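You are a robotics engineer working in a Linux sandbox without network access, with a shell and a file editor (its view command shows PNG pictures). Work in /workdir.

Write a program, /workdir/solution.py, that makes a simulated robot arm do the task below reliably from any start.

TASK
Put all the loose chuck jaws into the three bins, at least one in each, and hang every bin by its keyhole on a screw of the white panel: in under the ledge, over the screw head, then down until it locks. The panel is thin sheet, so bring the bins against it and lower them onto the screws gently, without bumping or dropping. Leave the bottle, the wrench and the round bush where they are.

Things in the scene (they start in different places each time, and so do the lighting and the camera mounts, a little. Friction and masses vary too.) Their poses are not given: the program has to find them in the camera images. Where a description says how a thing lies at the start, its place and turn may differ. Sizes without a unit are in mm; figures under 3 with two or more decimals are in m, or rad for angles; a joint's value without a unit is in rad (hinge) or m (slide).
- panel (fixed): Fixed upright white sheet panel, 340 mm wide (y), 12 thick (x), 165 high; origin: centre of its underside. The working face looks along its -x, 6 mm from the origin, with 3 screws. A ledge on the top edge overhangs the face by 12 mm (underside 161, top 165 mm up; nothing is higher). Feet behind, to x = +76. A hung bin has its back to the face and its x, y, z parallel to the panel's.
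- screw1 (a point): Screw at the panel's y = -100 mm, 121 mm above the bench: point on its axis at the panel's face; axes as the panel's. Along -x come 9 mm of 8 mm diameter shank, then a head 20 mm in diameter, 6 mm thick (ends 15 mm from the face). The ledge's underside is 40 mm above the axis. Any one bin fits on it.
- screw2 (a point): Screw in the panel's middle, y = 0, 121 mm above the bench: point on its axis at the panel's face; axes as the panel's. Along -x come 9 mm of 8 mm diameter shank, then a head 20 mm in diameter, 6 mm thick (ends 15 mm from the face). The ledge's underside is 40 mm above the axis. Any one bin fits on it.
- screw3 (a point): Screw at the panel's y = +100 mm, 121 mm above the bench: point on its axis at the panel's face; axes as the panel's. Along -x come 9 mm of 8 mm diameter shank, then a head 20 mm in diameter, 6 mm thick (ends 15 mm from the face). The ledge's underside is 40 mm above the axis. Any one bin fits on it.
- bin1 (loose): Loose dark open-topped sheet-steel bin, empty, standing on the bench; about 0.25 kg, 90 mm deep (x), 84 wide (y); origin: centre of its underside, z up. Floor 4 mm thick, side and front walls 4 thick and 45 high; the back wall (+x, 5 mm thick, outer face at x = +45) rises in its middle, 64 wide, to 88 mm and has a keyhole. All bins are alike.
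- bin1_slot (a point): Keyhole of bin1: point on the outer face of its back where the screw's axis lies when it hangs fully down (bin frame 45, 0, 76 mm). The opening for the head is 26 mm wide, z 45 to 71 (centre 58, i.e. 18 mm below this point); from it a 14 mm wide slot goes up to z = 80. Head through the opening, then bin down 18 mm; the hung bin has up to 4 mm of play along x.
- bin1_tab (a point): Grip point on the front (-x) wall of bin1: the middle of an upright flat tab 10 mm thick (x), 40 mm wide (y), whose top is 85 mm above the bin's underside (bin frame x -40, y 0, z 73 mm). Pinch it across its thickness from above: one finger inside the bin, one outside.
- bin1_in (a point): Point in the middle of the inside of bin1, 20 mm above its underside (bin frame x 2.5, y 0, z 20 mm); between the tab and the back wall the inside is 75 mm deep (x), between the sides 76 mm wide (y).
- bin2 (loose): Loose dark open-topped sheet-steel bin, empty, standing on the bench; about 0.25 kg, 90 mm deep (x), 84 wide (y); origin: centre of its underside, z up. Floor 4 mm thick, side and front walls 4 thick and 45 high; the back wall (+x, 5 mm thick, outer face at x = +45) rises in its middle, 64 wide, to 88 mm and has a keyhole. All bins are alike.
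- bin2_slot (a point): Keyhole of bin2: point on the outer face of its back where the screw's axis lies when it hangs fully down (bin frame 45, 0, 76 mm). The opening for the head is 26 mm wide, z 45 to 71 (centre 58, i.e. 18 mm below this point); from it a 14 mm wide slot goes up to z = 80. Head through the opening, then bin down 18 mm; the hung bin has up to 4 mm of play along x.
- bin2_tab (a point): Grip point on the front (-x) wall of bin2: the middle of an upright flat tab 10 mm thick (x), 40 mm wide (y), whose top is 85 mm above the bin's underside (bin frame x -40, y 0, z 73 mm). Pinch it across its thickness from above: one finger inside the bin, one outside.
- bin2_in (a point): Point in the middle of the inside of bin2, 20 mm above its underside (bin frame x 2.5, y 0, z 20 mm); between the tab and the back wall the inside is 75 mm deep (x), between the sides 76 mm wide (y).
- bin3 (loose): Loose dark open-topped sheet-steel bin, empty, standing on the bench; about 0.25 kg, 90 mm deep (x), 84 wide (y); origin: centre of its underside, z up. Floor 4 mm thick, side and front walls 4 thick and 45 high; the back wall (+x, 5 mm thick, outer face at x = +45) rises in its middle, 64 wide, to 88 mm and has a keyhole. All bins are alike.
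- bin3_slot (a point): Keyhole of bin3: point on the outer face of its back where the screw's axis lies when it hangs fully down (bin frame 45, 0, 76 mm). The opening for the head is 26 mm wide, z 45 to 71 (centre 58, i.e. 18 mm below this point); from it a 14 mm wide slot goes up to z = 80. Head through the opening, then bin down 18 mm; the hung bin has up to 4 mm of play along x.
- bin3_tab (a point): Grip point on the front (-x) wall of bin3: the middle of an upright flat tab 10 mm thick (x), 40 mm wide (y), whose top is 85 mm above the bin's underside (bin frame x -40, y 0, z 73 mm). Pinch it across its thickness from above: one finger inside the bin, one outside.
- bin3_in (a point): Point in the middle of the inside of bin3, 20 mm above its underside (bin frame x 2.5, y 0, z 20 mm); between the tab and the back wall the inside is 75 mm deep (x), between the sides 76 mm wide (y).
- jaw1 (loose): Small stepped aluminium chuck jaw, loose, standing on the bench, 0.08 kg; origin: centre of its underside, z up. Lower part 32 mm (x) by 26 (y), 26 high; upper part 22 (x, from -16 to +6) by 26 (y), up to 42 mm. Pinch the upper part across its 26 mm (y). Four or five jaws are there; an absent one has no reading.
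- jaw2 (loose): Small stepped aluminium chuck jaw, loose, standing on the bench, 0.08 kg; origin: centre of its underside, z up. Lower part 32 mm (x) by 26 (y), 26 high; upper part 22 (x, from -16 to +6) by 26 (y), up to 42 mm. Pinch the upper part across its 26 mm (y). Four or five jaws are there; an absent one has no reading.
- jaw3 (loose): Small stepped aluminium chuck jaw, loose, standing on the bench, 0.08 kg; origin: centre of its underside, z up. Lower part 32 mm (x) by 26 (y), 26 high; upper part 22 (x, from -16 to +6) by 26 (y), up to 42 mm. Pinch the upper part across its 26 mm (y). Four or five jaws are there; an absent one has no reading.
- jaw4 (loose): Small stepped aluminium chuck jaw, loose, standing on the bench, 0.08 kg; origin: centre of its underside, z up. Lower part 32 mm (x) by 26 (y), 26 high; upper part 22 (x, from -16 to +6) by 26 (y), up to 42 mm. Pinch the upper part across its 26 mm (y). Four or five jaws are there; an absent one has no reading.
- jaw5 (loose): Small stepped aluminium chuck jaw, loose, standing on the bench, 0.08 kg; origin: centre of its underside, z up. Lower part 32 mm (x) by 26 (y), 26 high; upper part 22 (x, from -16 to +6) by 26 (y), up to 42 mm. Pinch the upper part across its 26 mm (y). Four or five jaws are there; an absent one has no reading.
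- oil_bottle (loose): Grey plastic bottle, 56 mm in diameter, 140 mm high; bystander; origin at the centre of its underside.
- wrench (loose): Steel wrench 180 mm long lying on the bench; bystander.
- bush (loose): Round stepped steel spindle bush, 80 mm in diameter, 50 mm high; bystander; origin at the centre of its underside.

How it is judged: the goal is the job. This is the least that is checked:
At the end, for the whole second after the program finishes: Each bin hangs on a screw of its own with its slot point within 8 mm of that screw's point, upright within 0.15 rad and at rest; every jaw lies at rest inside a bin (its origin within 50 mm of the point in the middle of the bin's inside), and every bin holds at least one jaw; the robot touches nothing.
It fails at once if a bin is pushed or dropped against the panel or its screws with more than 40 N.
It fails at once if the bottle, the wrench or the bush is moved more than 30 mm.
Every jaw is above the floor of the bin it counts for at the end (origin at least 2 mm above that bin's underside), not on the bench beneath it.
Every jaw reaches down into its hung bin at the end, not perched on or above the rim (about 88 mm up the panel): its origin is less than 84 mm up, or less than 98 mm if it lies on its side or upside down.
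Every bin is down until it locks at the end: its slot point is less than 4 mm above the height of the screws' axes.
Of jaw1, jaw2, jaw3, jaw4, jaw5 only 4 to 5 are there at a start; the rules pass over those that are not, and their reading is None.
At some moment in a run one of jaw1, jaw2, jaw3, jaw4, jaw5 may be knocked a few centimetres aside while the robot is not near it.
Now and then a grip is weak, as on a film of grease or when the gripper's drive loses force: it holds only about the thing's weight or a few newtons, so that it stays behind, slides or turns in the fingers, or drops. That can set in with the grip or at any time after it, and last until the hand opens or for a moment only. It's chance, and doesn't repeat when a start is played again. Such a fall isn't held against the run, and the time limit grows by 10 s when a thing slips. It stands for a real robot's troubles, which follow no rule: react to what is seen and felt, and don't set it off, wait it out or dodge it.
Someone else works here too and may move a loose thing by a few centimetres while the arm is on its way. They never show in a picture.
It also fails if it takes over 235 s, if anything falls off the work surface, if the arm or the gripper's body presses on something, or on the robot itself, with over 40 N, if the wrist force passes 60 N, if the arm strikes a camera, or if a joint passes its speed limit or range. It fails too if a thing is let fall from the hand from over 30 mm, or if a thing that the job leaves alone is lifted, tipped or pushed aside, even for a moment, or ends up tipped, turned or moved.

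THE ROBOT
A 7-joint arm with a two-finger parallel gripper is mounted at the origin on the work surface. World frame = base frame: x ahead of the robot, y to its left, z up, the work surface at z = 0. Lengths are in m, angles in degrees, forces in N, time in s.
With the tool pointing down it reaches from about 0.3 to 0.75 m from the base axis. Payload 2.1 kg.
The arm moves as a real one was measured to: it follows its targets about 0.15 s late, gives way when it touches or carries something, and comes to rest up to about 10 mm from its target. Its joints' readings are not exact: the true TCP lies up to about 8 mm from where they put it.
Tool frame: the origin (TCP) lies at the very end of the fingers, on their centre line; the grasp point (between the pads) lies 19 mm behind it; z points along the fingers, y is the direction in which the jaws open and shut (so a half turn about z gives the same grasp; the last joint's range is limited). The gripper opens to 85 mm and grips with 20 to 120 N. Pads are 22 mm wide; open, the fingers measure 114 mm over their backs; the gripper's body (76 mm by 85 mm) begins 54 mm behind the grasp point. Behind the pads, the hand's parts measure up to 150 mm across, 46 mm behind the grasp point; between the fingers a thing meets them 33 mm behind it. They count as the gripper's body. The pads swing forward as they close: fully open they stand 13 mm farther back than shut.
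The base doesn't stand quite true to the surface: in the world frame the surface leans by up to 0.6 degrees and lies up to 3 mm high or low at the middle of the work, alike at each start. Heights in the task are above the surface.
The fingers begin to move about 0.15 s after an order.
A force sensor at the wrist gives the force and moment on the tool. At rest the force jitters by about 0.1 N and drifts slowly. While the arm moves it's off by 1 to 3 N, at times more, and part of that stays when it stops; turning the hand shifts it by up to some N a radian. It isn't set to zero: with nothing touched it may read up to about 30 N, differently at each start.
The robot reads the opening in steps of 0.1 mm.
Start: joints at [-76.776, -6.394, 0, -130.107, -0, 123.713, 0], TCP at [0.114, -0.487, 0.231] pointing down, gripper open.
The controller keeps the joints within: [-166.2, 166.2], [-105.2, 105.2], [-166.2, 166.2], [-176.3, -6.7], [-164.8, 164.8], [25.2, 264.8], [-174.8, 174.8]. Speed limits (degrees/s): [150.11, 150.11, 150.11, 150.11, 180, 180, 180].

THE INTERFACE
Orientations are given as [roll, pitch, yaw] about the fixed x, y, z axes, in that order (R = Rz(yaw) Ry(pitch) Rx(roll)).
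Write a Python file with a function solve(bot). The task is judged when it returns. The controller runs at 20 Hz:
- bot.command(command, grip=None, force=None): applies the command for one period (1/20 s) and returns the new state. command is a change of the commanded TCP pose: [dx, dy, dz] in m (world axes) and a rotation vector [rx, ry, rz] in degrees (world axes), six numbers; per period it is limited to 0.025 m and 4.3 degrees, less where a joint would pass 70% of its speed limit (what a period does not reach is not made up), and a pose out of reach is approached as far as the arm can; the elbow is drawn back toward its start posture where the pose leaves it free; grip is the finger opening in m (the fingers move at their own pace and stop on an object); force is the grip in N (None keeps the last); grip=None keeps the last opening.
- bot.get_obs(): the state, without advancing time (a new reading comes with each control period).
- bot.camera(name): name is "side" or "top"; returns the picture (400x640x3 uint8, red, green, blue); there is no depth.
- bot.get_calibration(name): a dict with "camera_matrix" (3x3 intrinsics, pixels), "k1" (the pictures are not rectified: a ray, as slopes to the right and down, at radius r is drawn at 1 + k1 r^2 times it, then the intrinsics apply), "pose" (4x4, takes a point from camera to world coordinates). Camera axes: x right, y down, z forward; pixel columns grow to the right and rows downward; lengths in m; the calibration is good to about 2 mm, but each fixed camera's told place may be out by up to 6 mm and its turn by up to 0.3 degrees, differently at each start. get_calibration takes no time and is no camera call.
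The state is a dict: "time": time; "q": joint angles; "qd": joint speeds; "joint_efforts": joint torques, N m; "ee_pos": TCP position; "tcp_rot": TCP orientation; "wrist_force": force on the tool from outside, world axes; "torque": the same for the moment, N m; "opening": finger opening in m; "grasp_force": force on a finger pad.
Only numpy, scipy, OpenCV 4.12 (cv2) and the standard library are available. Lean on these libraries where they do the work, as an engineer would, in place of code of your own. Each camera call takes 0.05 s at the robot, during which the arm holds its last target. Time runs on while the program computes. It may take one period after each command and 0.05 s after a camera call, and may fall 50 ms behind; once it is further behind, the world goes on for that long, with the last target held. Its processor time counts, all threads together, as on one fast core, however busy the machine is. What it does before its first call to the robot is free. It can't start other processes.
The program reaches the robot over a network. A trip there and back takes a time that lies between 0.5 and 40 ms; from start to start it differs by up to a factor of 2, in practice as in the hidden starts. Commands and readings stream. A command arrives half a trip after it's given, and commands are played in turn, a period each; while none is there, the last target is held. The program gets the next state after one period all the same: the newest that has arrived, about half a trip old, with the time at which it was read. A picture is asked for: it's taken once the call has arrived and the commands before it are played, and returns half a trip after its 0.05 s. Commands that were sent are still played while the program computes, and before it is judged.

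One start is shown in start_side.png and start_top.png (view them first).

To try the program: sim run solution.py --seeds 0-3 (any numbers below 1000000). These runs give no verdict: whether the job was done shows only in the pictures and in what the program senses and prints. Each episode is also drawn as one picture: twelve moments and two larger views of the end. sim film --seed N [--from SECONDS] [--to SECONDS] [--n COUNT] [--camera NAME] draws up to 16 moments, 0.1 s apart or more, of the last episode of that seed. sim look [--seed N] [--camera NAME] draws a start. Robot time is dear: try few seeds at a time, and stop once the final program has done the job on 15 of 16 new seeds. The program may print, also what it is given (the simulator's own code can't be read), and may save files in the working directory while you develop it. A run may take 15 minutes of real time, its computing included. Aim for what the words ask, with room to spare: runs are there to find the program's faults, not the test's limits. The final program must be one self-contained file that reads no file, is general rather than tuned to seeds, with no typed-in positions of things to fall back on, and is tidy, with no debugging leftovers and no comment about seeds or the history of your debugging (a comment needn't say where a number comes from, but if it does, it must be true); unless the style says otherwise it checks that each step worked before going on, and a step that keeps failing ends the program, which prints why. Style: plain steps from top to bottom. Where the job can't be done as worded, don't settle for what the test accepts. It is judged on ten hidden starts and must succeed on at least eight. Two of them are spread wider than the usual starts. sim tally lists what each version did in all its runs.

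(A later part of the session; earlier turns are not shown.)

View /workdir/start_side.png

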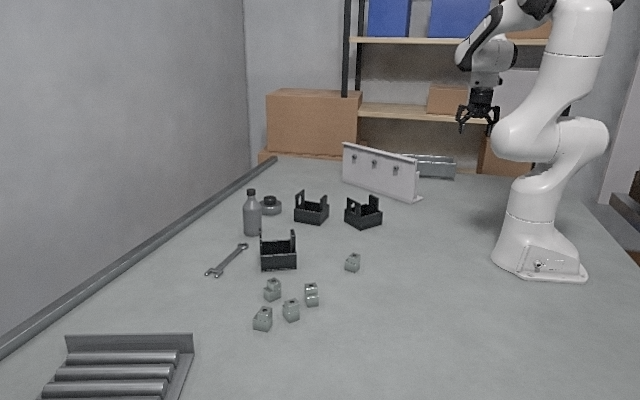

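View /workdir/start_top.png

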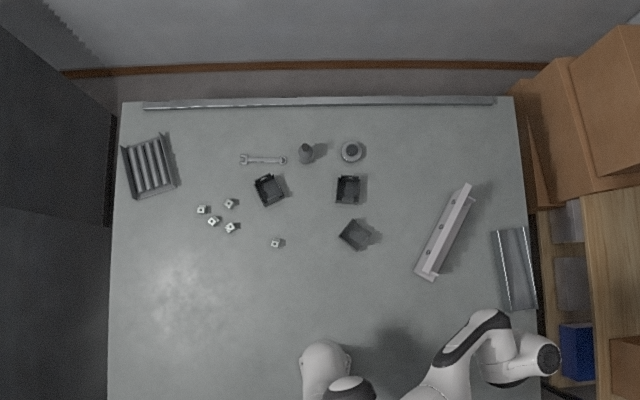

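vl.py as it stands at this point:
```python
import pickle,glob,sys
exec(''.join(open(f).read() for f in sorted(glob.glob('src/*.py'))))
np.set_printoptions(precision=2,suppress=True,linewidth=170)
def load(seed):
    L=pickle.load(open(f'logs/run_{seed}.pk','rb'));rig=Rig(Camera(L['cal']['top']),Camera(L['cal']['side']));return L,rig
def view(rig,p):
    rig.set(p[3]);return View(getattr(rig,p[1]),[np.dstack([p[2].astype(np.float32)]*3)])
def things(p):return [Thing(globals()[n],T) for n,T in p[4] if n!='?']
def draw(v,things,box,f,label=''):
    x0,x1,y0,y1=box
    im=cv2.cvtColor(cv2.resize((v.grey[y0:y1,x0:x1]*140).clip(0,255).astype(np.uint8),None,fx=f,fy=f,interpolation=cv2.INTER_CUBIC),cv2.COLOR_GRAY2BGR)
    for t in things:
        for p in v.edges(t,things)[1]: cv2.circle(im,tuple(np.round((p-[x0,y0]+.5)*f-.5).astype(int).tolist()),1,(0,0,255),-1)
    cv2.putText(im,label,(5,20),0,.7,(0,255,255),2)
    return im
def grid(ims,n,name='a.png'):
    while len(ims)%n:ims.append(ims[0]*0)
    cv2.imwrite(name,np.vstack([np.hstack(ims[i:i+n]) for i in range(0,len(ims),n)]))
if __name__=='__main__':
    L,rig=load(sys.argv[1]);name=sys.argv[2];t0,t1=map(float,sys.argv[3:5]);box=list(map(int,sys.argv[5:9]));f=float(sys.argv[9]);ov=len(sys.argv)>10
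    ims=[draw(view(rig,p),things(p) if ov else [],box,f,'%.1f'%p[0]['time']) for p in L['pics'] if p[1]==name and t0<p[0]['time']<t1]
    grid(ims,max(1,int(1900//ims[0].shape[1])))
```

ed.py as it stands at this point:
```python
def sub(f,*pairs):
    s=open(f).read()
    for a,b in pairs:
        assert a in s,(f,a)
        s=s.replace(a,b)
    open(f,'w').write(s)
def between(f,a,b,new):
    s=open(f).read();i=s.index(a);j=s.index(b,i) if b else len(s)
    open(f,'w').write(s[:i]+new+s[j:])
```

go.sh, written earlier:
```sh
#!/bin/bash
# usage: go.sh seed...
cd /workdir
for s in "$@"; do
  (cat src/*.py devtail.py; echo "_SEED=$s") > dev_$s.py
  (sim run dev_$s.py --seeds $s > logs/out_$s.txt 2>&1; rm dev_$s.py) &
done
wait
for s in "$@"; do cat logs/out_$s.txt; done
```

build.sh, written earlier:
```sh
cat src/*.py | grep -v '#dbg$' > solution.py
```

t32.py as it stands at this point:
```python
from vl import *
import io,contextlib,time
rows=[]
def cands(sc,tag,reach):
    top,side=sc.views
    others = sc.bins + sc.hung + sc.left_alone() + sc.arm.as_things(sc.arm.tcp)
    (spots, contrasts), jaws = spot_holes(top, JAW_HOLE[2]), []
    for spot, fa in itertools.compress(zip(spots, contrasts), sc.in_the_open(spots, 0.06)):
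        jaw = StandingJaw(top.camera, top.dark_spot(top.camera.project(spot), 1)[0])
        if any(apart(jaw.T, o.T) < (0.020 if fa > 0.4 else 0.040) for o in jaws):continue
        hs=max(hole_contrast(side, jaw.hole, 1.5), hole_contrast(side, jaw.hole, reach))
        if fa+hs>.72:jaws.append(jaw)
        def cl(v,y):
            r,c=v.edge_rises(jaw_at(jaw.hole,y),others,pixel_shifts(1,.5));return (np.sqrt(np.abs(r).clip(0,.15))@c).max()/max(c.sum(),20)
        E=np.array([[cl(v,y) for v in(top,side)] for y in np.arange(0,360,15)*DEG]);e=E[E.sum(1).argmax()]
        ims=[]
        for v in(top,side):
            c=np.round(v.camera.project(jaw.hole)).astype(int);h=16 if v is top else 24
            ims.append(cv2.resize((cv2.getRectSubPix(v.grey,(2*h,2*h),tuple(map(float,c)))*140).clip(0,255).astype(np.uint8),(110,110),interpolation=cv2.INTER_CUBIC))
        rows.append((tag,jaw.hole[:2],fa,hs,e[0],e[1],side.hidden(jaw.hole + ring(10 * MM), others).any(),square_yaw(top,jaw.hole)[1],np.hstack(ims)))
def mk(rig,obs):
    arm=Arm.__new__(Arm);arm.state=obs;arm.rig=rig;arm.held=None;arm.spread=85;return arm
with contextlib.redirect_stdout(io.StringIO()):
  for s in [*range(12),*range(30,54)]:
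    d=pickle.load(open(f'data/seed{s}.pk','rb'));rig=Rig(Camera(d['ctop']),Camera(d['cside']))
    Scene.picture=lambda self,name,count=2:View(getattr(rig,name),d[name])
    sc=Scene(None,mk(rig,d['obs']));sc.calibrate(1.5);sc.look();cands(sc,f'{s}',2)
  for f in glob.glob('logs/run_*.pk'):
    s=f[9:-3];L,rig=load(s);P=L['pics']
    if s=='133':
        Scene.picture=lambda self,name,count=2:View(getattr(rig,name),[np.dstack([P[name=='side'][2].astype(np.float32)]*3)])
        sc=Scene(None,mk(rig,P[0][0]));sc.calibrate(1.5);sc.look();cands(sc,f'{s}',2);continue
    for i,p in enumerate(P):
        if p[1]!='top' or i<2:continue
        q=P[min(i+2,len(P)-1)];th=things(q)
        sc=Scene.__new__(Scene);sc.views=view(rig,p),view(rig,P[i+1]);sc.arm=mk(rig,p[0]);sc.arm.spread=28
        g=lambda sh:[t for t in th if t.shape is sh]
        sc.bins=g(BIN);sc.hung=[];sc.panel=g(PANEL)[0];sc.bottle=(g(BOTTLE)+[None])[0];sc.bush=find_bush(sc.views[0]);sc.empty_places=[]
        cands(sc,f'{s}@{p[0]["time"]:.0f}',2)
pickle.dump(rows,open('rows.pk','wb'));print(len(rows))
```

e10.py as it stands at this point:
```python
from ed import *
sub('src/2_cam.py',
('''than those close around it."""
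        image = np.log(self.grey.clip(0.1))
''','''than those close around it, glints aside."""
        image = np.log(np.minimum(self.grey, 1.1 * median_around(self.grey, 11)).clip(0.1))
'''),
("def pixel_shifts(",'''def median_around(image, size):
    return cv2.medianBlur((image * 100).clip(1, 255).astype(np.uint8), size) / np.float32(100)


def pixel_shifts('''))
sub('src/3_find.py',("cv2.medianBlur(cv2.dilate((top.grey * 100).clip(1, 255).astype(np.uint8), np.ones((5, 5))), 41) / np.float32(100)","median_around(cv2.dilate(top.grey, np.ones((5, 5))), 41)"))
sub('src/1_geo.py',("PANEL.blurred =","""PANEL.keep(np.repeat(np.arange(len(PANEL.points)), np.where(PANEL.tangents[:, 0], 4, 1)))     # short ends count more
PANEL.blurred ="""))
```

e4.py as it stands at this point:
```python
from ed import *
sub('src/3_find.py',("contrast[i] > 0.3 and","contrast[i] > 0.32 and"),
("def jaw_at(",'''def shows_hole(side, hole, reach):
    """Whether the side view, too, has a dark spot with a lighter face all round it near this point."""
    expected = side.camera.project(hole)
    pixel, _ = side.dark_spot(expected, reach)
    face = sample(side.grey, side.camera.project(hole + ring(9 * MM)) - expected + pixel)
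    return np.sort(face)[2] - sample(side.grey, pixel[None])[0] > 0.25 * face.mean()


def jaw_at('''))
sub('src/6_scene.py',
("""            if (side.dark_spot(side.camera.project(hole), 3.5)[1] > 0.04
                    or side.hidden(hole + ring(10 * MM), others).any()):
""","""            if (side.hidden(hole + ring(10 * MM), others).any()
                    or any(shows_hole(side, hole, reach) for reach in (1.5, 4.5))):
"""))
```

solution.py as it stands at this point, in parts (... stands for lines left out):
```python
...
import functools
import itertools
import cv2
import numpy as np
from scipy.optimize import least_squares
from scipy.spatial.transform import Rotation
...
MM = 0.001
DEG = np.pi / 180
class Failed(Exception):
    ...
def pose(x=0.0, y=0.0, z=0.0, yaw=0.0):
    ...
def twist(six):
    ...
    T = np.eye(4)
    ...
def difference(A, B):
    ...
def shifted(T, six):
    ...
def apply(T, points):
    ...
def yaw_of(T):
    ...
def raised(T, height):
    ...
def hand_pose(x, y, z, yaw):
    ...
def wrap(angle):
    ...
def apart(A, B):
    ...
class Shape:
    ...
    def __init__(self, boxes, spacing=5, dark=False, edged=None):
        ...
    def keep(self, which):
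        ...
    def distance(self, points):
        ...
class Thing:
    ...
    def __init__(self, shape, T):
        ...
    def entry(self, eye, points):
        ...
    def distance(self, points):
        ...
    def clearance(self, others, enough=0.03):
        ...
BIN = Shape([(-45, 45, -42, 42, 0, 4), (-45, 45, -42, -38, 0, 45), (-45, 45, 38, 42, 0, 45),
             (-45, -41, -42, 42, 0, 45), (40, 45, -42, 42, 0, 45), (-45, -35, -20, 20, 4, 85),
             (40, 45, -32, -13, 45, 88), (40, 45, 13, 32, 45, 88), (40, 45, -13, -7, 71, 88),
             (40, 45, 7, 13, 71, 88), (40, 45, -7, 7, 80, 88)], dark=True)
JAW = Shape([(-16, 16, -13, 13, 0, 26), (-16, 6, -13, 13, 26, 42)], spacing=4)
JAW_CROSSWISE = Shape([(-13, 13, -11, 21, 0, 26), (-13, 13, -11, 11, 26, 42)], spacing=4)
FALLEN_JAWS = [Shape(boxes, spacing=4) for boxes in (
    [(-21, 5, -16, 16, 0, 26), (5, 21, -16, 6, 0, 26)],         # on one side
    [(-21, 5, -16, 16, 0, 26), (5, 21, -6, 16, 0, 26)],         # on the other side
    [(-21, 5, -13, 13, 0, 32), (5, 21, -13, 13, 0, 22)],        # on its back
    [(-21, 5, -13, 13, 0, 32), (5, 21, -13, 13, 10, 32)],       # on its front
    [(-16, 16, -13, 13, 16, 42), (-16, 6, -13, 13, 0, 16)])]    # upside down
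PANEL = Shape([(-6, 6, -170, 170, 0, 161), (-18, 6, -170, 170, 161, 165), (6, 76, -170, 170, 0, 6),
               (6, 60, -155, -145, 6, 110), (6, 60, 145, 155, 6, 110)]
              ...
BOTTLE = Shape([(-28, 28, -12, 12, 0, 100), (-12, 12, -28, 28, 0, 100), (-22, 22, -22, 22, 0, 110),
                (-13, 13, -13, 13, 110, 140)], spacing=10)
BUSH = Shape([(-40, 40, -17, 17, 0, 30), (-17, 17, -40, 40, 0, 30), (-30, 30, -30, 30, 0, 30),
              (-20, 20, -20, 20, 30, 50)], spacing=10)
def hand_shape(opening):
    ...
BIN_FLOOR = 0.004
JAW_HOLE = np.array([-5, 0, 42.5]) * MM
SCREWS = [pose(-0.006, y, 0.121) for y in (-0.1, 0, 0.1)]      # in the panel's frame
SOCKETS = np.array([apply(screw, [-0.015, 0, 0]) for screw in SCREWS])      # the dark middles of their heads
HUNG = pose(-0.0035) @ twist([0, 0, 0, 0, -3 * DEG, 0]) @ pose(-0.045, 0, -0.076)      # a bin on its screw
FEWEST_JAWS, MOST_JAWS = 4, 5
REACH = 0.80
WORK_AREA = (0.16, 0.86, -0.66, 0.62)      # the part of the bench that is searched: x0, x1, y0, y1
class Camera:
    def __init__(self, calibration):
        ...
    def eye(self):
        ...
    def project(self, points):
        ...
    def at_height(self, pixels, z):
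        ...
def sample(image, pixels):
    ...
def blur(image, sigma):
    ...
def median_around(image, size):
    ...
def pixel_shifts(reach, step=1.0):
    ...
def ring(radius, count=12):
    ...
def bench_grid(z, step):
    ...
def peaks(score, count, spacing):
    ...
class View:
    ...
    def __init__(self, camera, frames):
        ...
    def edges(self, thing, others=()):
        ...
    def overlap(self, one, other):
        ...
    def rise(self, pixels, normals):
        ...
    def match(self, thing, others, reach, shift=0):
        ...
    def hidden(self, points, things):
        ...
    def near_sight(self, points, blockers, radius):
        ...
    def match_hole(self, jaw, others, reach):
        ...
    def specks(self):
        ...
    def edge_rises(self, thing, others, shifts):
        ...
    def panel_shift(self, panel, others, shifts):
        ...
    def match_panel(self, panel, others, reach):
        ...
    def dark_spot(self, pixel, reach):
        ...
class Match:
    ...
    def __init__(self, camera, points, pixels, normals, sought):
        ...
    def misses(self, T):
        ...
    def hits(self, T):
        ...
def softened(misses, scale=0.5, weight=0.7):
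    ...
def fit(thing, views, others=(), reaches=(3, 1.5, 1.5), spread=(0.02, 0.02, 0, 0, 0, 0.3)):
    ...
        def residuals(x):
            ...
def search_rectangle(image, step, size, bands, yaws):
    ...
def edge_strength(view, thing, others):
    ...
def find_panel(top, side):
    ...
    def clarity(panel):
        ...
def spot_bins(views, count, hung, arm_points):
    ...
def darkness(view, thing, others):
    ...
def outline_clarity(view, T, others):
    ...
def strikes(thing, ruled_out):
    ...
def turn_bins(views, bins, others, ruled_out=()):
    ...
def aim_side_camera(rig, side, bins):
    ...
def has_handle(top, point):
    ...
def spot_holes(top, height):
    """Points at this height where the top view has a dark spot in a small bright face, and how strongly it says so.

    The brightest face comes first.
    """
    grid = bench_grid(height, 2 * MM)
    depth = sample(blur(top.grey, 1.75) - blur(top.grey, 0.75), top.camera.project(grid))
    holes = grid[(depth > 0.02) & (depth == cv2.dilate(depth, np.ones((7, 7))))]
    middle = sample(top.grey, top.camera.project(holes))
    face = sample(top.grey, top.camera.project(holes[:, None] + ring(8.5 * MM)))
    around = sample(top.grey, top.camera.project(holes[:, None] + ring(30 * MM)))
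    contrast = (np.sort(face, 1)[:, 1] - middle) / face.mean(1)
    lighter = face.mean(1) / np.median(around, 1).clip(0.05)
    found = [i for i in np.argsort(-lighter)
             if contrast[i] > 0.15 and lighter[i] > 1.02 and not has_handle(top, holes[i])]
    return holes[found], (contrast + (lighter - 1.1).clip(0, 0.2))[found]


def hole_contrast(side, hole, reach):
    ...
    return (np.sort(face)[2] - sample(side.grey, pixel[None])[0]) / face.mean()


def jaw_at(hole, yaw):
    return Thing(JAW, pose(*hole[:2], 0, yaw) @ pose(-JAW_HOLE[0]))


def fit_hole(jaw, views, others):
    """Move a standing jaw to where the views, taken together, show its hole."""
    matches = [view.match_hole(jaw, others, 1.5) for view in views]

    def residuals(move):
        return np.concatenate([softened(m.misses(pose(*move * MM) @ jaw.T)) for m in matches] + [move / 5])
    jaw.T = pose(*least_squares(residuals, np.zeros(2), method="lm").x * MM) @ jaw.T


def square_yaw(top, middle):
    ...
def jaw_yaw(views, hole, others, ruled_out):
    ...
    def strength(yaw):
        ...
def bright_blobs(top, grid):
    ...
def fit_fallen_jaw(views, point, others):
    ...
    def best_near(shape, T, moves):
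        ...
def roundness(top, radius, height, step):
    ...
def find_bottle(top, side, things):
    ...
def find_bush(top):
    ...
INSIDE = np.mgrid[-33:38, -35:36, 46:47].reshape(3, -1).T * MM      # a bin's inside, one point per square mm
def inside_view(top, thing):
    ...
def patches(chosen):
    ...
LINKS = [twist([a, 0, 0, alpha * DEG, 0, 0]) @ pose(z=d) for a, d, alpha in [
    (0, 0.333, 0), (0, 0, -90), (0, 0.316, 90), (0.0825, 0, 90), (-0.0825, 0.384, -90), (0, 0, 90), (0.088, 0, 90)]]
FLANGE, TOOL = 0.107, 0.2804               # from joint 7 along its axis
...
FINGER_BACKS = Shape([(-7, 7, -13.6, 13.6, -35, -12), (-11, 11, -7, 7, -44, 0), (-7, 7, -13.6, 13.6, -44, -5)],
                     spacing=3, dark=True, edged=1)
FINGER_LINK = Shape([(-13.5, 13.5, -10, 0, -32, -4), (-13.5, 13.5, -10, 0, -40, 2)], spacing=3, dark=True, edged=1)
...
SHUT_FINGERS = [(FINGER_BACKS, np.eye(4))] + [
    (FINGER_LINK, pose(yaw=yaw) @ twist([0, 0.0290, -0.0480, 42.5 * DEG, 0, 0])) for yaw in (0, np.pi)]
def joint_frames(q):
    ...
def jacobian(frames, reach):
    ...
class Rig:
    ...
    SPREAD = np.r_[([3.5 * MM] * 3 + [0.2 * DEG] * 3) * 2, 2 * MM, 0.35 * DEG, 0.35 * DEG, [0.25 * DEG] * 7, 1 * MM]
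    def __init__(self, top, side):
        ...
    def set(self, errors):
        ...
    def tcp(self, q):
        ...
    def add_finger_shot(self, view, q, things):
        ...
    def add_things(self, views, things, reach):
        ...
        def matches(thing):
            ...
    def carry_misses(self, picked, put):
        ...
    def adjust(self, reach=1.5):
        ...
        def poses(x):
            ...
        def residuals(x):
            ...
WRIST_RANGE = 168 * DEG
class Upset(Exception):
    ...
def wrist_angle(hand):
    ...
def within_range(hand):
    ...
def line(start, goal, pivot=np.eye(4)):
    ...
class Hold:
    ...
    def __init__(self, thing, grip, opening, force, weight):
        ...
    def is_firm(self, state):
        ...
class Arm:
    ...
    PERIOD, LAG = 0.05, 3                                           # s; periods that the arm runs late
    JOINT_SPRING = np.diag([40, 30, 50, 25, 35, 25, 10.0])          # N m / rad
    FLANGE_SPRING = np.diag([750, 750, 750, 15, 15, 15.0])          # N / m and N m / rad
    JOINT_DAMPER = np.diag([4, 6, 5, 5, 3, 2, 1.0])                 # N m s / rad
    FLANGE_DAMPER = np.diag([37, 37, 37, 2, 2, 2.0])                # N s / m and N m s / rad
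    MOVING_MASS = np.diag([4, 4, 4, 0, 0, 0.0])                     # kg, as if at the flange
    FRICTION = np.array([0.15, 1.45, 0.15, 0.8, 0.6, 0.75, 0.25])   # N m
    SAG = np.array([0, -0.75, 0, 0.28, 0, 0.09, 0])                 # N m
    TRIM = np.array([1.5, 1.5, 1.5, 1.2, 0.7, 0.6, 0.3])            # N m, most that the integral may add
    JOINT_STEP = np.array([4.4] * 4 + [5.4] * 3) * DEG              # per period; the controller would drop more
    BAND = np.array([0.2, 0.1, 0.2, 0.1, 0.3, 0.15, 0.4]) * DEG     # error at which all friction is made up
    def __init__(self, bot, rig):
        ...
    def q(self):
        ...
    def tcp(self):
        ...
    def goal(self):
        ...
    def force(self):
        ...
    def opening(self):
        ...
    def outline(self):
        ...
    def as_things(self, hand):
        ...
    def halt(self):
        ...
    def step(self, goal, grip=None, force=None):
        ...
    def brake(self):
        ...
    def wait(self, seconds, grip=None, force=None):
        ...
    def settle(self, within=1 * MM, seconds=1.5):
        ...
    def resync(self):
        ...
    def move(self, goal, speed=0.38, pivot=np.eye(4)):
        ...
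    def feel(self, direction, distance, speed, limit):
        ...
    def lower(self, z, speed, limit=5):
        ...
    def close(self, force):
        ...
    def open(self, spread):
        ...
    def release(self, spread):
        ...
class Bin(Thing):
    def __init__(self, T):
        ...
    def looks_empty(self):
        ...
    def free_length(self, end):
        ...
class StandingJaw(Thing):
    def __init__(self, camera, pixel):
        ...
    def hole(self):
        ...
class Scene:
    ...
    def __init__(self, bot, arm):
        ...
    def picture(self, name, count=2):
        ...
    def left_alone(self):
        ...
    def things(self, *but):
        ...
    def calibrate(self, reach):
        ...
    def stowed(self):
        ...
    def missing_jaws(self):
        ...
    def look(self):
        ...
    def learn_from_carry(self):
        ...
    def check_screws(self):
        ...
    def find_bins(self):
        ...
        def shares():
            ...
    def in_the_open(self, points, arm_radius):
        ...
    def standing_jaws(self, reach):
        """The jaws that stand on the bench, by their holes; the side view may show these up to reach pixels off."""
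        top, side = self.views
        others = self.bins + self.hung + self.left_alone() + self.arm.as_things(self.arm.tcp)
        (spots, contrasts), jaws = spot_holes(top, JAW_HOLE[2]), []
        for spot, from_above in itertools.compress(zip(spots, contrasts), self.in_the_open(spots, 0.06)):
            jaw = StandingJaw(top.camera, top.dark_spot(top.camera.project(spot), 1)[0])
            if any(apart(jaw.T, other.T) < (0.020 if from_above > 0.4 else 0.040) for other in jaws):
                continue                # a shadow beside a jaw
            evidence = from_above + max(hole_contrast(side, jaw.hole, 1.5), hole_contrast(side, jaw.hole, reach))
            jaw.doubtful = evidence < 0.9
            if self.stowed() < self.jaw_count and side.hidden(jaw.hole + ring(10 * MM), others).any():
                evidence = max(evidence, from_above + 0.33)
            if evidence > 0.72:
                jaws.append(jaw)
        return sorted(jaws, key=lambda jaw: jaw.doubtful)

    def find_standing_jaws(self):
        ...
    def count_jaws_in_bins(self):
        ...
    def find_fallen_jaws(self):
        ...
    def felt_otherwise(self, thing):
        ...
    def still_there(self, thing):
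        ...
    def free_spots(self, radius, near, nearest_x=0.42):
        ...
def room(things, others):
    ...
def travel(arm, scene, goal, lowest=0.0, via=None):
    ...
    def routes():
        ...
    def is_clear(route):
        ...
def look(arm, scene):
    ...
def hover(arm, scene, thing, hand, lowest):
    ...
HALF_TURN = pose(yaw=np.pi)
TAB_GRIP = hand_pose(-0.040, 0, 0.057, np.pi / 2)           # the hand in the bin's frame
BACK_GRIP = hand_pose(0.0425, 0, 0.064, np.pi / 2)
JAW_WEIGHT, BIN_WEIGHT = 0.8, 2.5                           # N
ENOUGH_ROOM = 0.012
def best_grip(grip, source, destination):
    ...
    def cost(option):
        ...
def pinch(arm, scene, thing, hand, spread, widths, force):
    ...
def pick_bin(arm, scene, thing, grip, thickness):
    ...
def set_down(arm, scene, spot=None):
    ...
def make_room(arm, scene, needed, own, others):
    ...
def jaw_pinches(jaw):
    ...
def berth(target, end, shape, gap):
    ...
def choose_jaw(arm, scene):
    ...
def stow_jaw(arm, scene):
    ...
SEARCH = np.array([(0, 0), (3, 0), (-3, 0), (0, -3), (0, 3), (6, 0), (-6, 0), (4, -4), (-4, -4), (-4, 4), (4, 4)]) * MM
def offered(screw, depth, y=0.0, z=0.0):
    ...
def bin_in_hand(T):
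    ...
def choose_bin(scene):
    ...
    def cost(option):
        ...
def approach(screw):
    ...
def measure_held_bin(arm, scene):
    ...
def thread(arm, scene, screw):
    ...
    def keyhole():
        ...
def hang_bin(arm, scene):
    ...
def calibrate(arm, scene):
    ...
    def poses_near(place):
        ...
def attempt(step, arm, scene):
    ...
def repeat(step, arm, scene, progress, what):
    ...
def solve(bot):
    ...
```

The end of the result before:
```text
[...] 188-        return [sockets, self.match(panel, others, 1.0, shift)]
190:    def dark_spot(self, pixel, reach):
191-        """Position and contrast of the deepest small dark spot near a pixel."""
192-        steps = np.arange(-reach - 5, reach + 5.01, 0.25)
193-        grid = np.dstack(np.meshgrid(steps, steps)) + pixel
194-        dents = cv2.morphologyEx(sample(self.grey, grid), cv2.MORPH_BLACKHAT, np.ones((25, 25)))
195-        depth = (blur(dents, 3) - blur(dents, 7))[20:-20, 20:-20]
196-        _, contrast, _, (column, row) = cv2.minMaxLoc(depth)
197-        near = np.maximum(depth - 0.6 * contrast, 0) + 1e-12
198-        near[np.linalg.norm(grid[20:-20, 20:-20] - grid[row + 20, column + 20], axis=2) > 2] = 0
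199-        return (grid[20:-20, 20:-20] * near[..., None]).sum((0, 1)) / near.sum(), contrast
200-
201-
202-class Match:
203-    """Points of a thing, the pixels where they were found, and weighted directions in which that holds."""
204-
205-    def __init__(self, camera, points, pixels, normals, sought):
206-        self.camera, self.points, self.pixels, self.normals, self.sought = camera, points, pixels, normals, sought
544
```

```bash
cd /workdir; cat > t33.py <<'EOF'
from vl import *
R=pickle.load(open('rows.pk','rb'))
a=np.array([r[2:8] for r in R],float);ev=a[:,0]+a[:,1]
print(np.histogram(ev,np.arange(0,1.6,.1)))
for k,n in enumerate('fa hs etop eside hid sq'.split()):print(n,np.percentile(a[ev>.9,k],[0,1,5,25,50,100]))
ims=[];seen=[]
for r in sorted(R,key=lambda r:-r[2]-r[3]):
    key=(r[0].split('@')[0],)+tuple(np.round(r[1]*40))
    if r[2]+r[3]<.95 and seen.count(key)<2:
        seen.append(key)
        im=cv2.cvtColor(np.vstack([r[8],np.zeros((36,220),np.uint8)]),cv2.COLOR_GRAY2BGR)
        cv2.putText(im,f'{r[0]} {r[2]:.2f}+{r[3]:.2f}={r[2]+r[3]:.2f}',(2,124),0,.45,(0,255,255),1)
        cv2.putText(im,f't{r[4]:.2f} s{r[5]:.2f} q{r[7]:.2f} {"H" if r[6] else ""}',(2,141),0,.45,(0,255,0),1);ims.append(im)
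print(len(ims));grid(ims[:96],8)
EOF
python t33.py
```

View /workdir/a.png

```text
(array([ 1, 36, 30,  7,  5,  5,  3, 11,  5, 14, 13, 28, 49, 72, 92]), array([0. , 0.1, 0.2, 0.3, 0.4, 0.5, 0.6, 0.7, 0.8, 0.9, 1. , 1.1, 1.2, 1.3, 1.4, 1.5]))
fa [0.5  0.52 0.62 0.71 0.77 1.02]
hs [-0.01  0.08  0.3   0.55  0.69  0.97]
etop [0.26 0.28 0.32 0.36 0.38 0.39]
eside [0.05 0.15 0.22 0.26 0.29 0.38]
hid [0. 0. 0. 0. 0. 1.]
sq [0.1  0.18 0.31 0.47 0.56 0.79]
89
```

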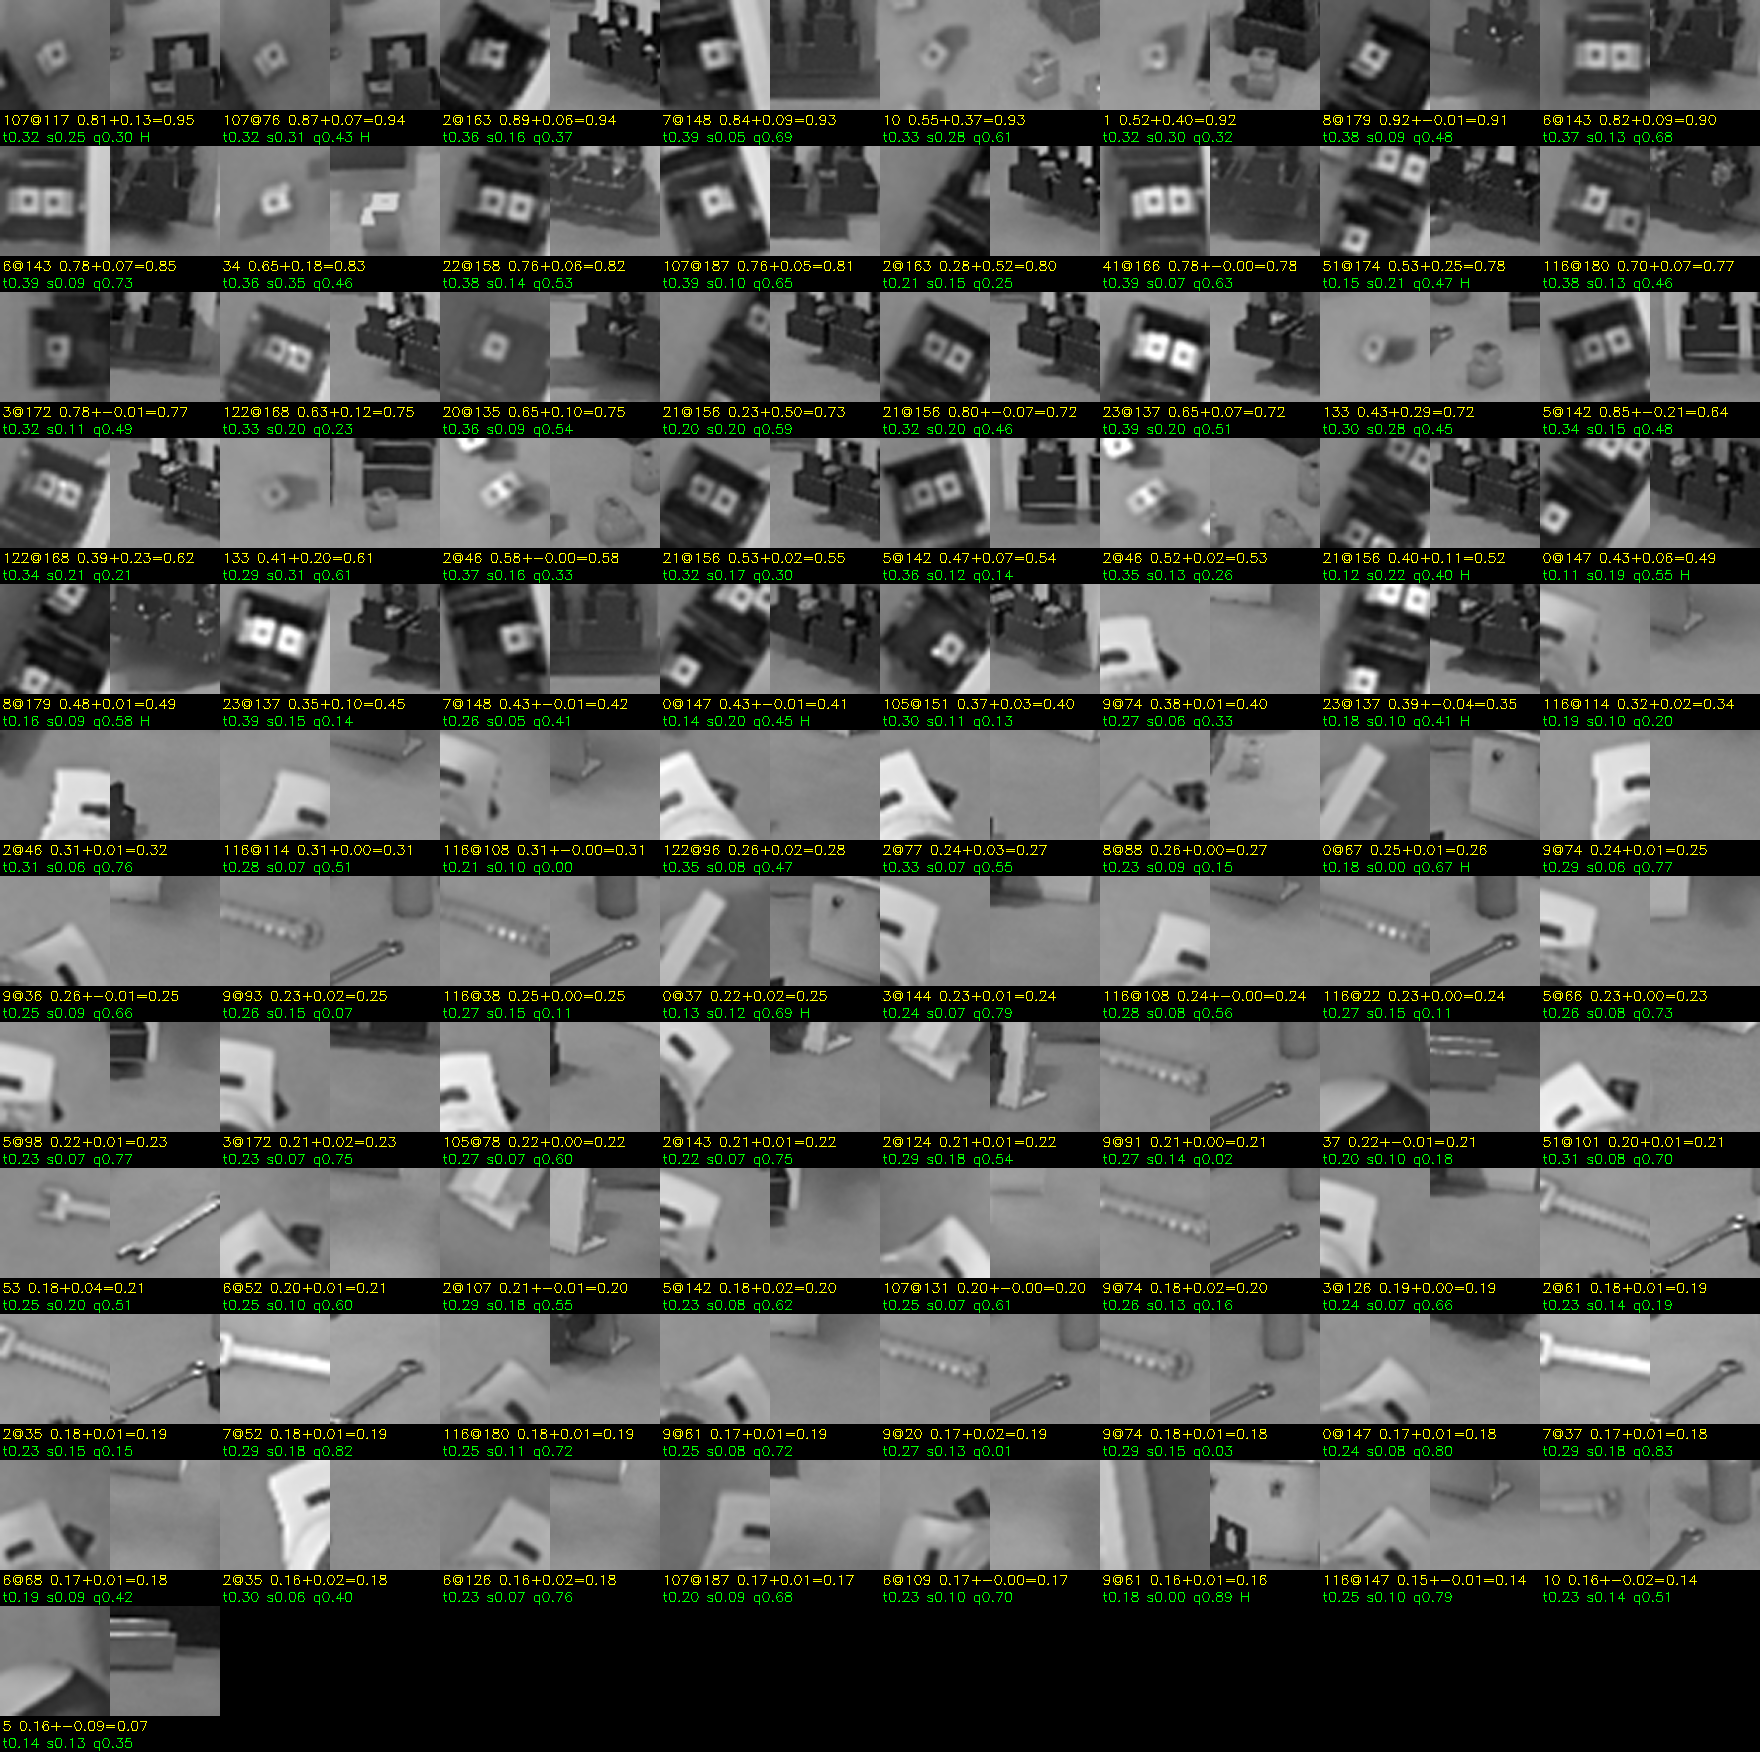

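```bash
cd /workdir; sed -e 's/^rows=\[\]/rows=[]\nexec(open("src\/3_find.py").read().replace("lighter[i] > 1.02","0.8 < lighter[i] < 1.1").replace("contrast[i] > 0.15","contrast[i] > 0.12").replace("(contrast + (lighter - 1.1).clip(0, 0.2))[found]","np.c_[contrast,lighter][found]").replace("def spot_holes","def spot2"))/' -e 's/= spot_holes(top, JAW_HOLE\[2\]), \[\]/= spot2(top, JAW_HOLE[2]), []/' -e 's/for spot, fa in/for spot, (fa,li) in/' -e 's/square_yaw(top,jaw.hole)\[1\]/li/' -e 's/if fa+hs>.72:jaws.append(jaw)/pass/' t32.py > t34.py
python - <<'EOF'
s=open('t34.py').read()
s=s.replace("    for spot, (fa,li)","    jaws=Scene.standing_jaws(sc,2)\n    for spot, (fa,li)").replace("sc.empty_places=[]","sc.empty_places=[];sc.stowed=lambda:0;sc.jaw_count=4")
open('t34.py','w').write(s)
EOF
OMP_NUM_THREADS=1 python t34.py; sed -i 's/^for k,n in.*//; s/key=lambda r:-r\[2\]-r\[3\]/key=lambda r:-r[2]-r[3]-2*r[5]/; s/r\[2\]+r\[3\]<.95 and //;s/count(key)<2/count(key)<1/' t33.py; python t33.py
```

View /workdir/a.png

```text
595
(array([ 31, 371, 109,  44,   8,   7,  11,   1,   0,   0,   0,   0,   0,   1,   0]), array([0. , 0.1, 0.2, 0.3, 0.4, 0.5, 0.6, 0.7, 0.8, 0.9, 1. , 1.1, 1.2, 1.3, 1.4, 1.5]))
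255
```

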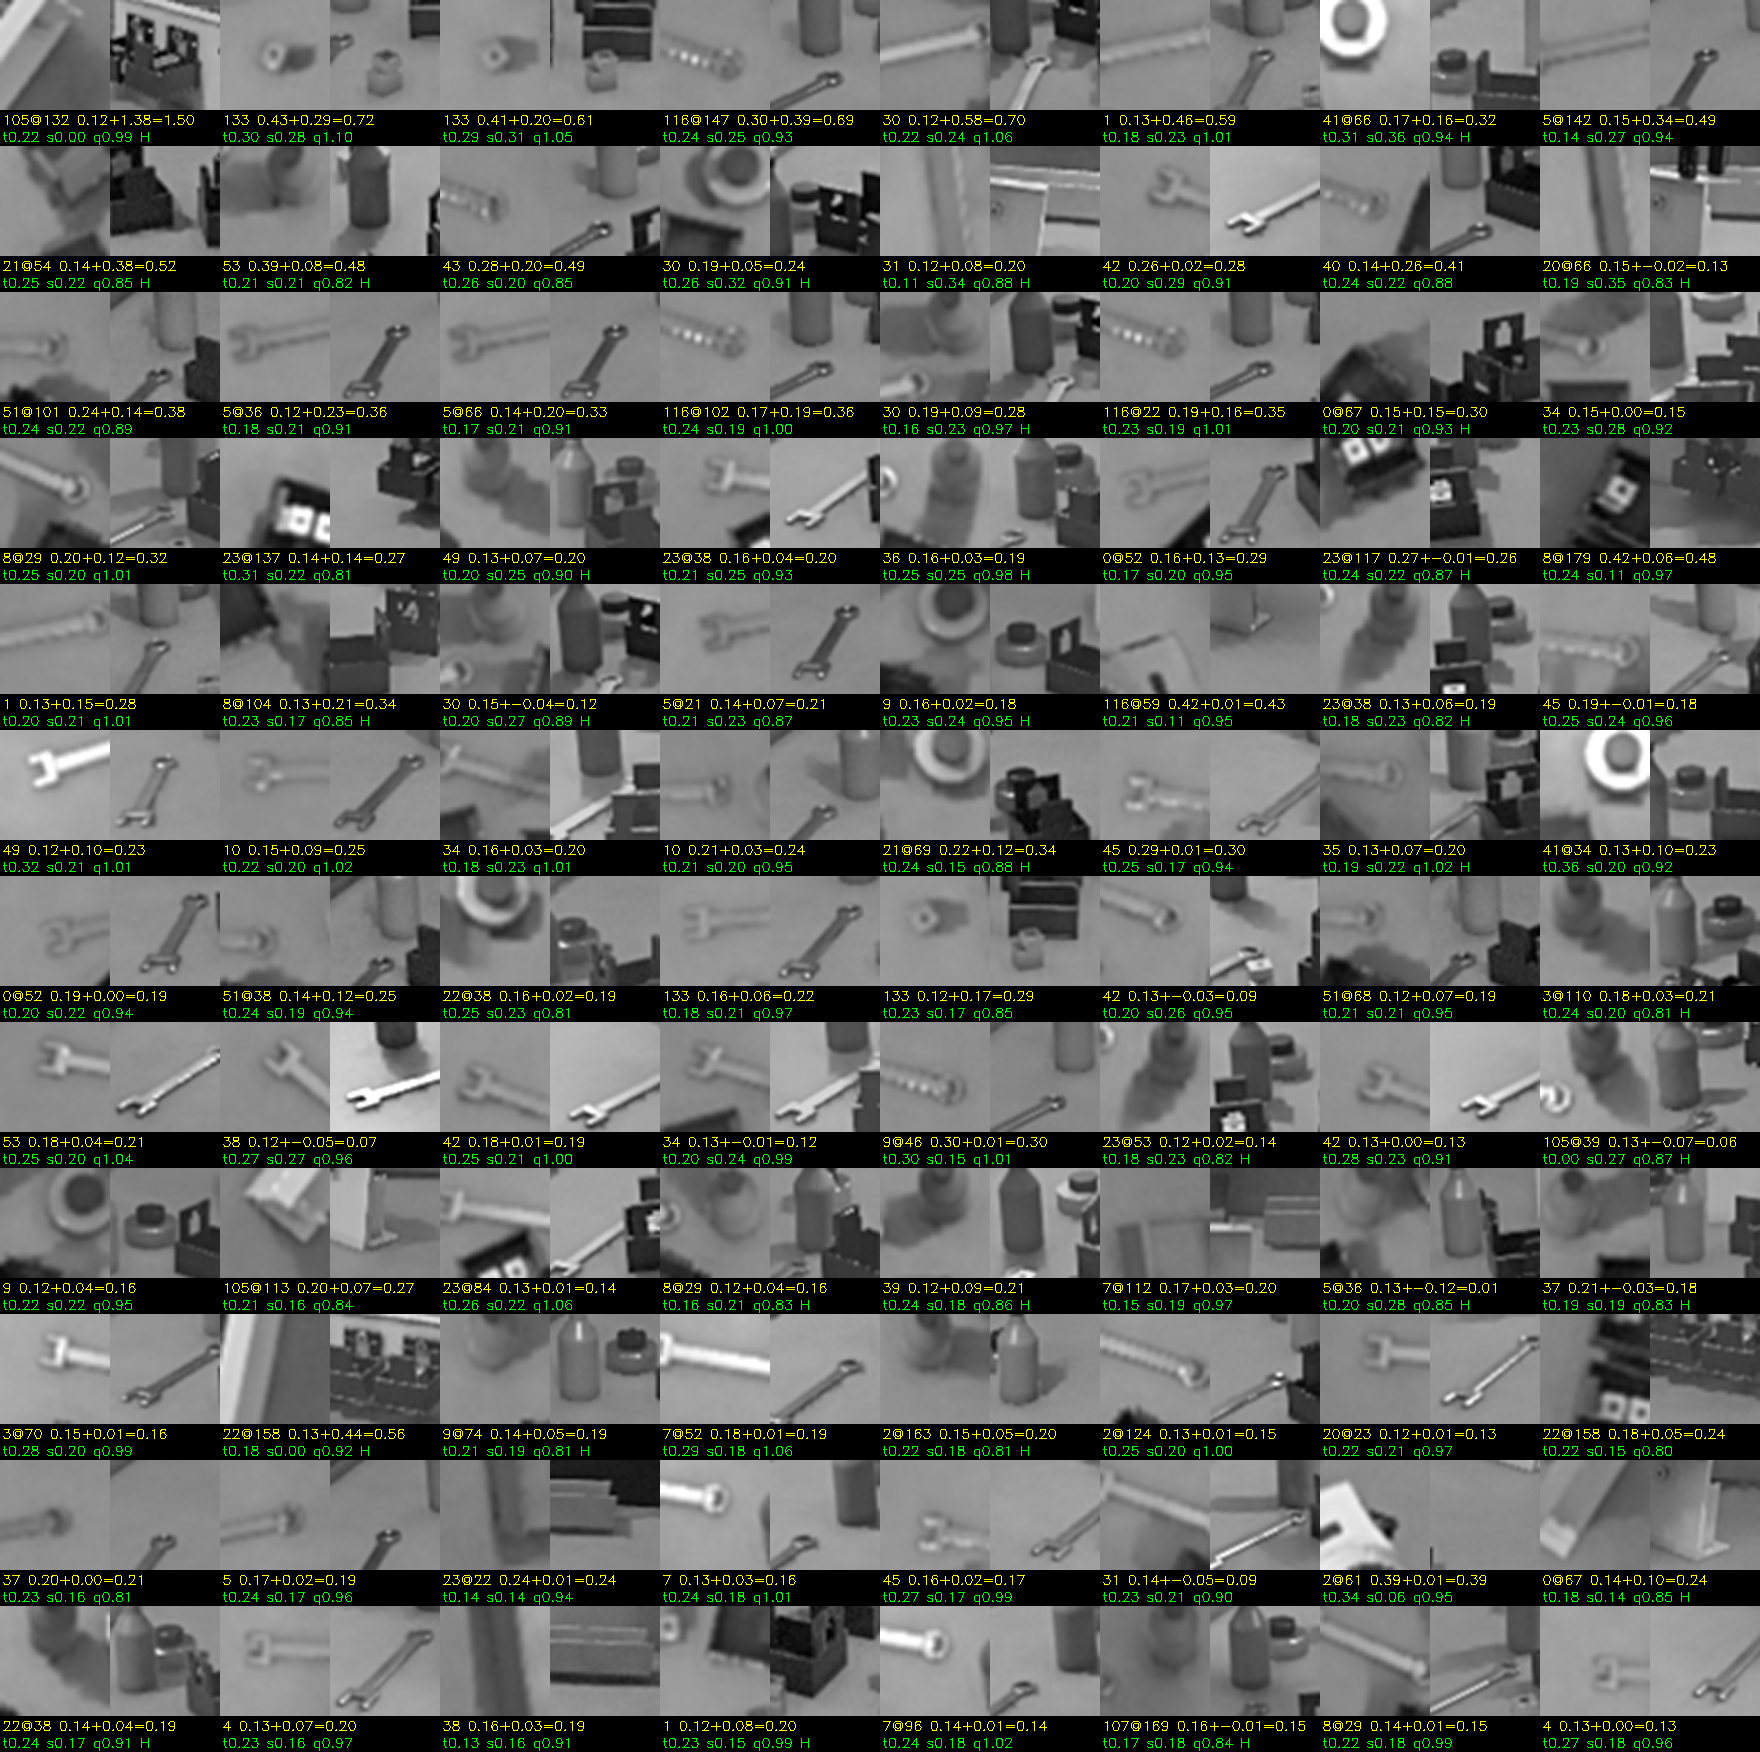

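```bash
cd /workdir; cat > p.py <<'EOF'
from ed import *
sub('src/3_find.py',("contrast[i] > 0.15 and lighter[i] > 1.02 and not","contrast[i] > 0.15 and lighter[i] + 0.4 * contrast[i] > 1.08 and not"),
('''def fit_hole(jaw''','''def jaw_clarity(views, hole, others):
    """How clearly both views show the outline of a standing jaw, turned any way, with its hole at this point."""
    def clarity(view, yaw):
        rise, counts = view.edge_rises(jaw_at(hole, yaw), others, pixel_shifts(1, 0.5))
        return (np.sqrt(np.abs(rise).clip(0, 0.15)) @ counts).max() / max(counts.sum(), 20)
    return max(min(clarity(view, yaw) for view in views) for yaw in np.arange(0, 360, 15) * DEG)


def fit_hole(jaw'''))
sub('src/6_scene.py',("            if evidence > 0.72:\n","            if evidence > 0.72 or from_above > 0.32 and jaw_clarity(self.views, jaw.hole, others) > 0.23:\n"))
EOF
python p.py; sh build.sh; awk 'length>120' solution.py
sed -i 's/if fa+hs>.72:jaws.append(jaw)/if fa+hs>.72:jaws.append(jaw)\n        elif fa>.32:print(tag,jaw.hole[:2],round(fa,2),round(hs,2),round(jaw_clarity(sc.views,jaw.hole,others),2),side.hidden(jaw.hole + ring(10 * MM), others).any(),file=sys.stderr)/' t32.py; OMP_NUM_THREADS=1 python t32.py; ./go.sh 133
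```

```text
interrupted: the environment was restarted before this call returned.
```

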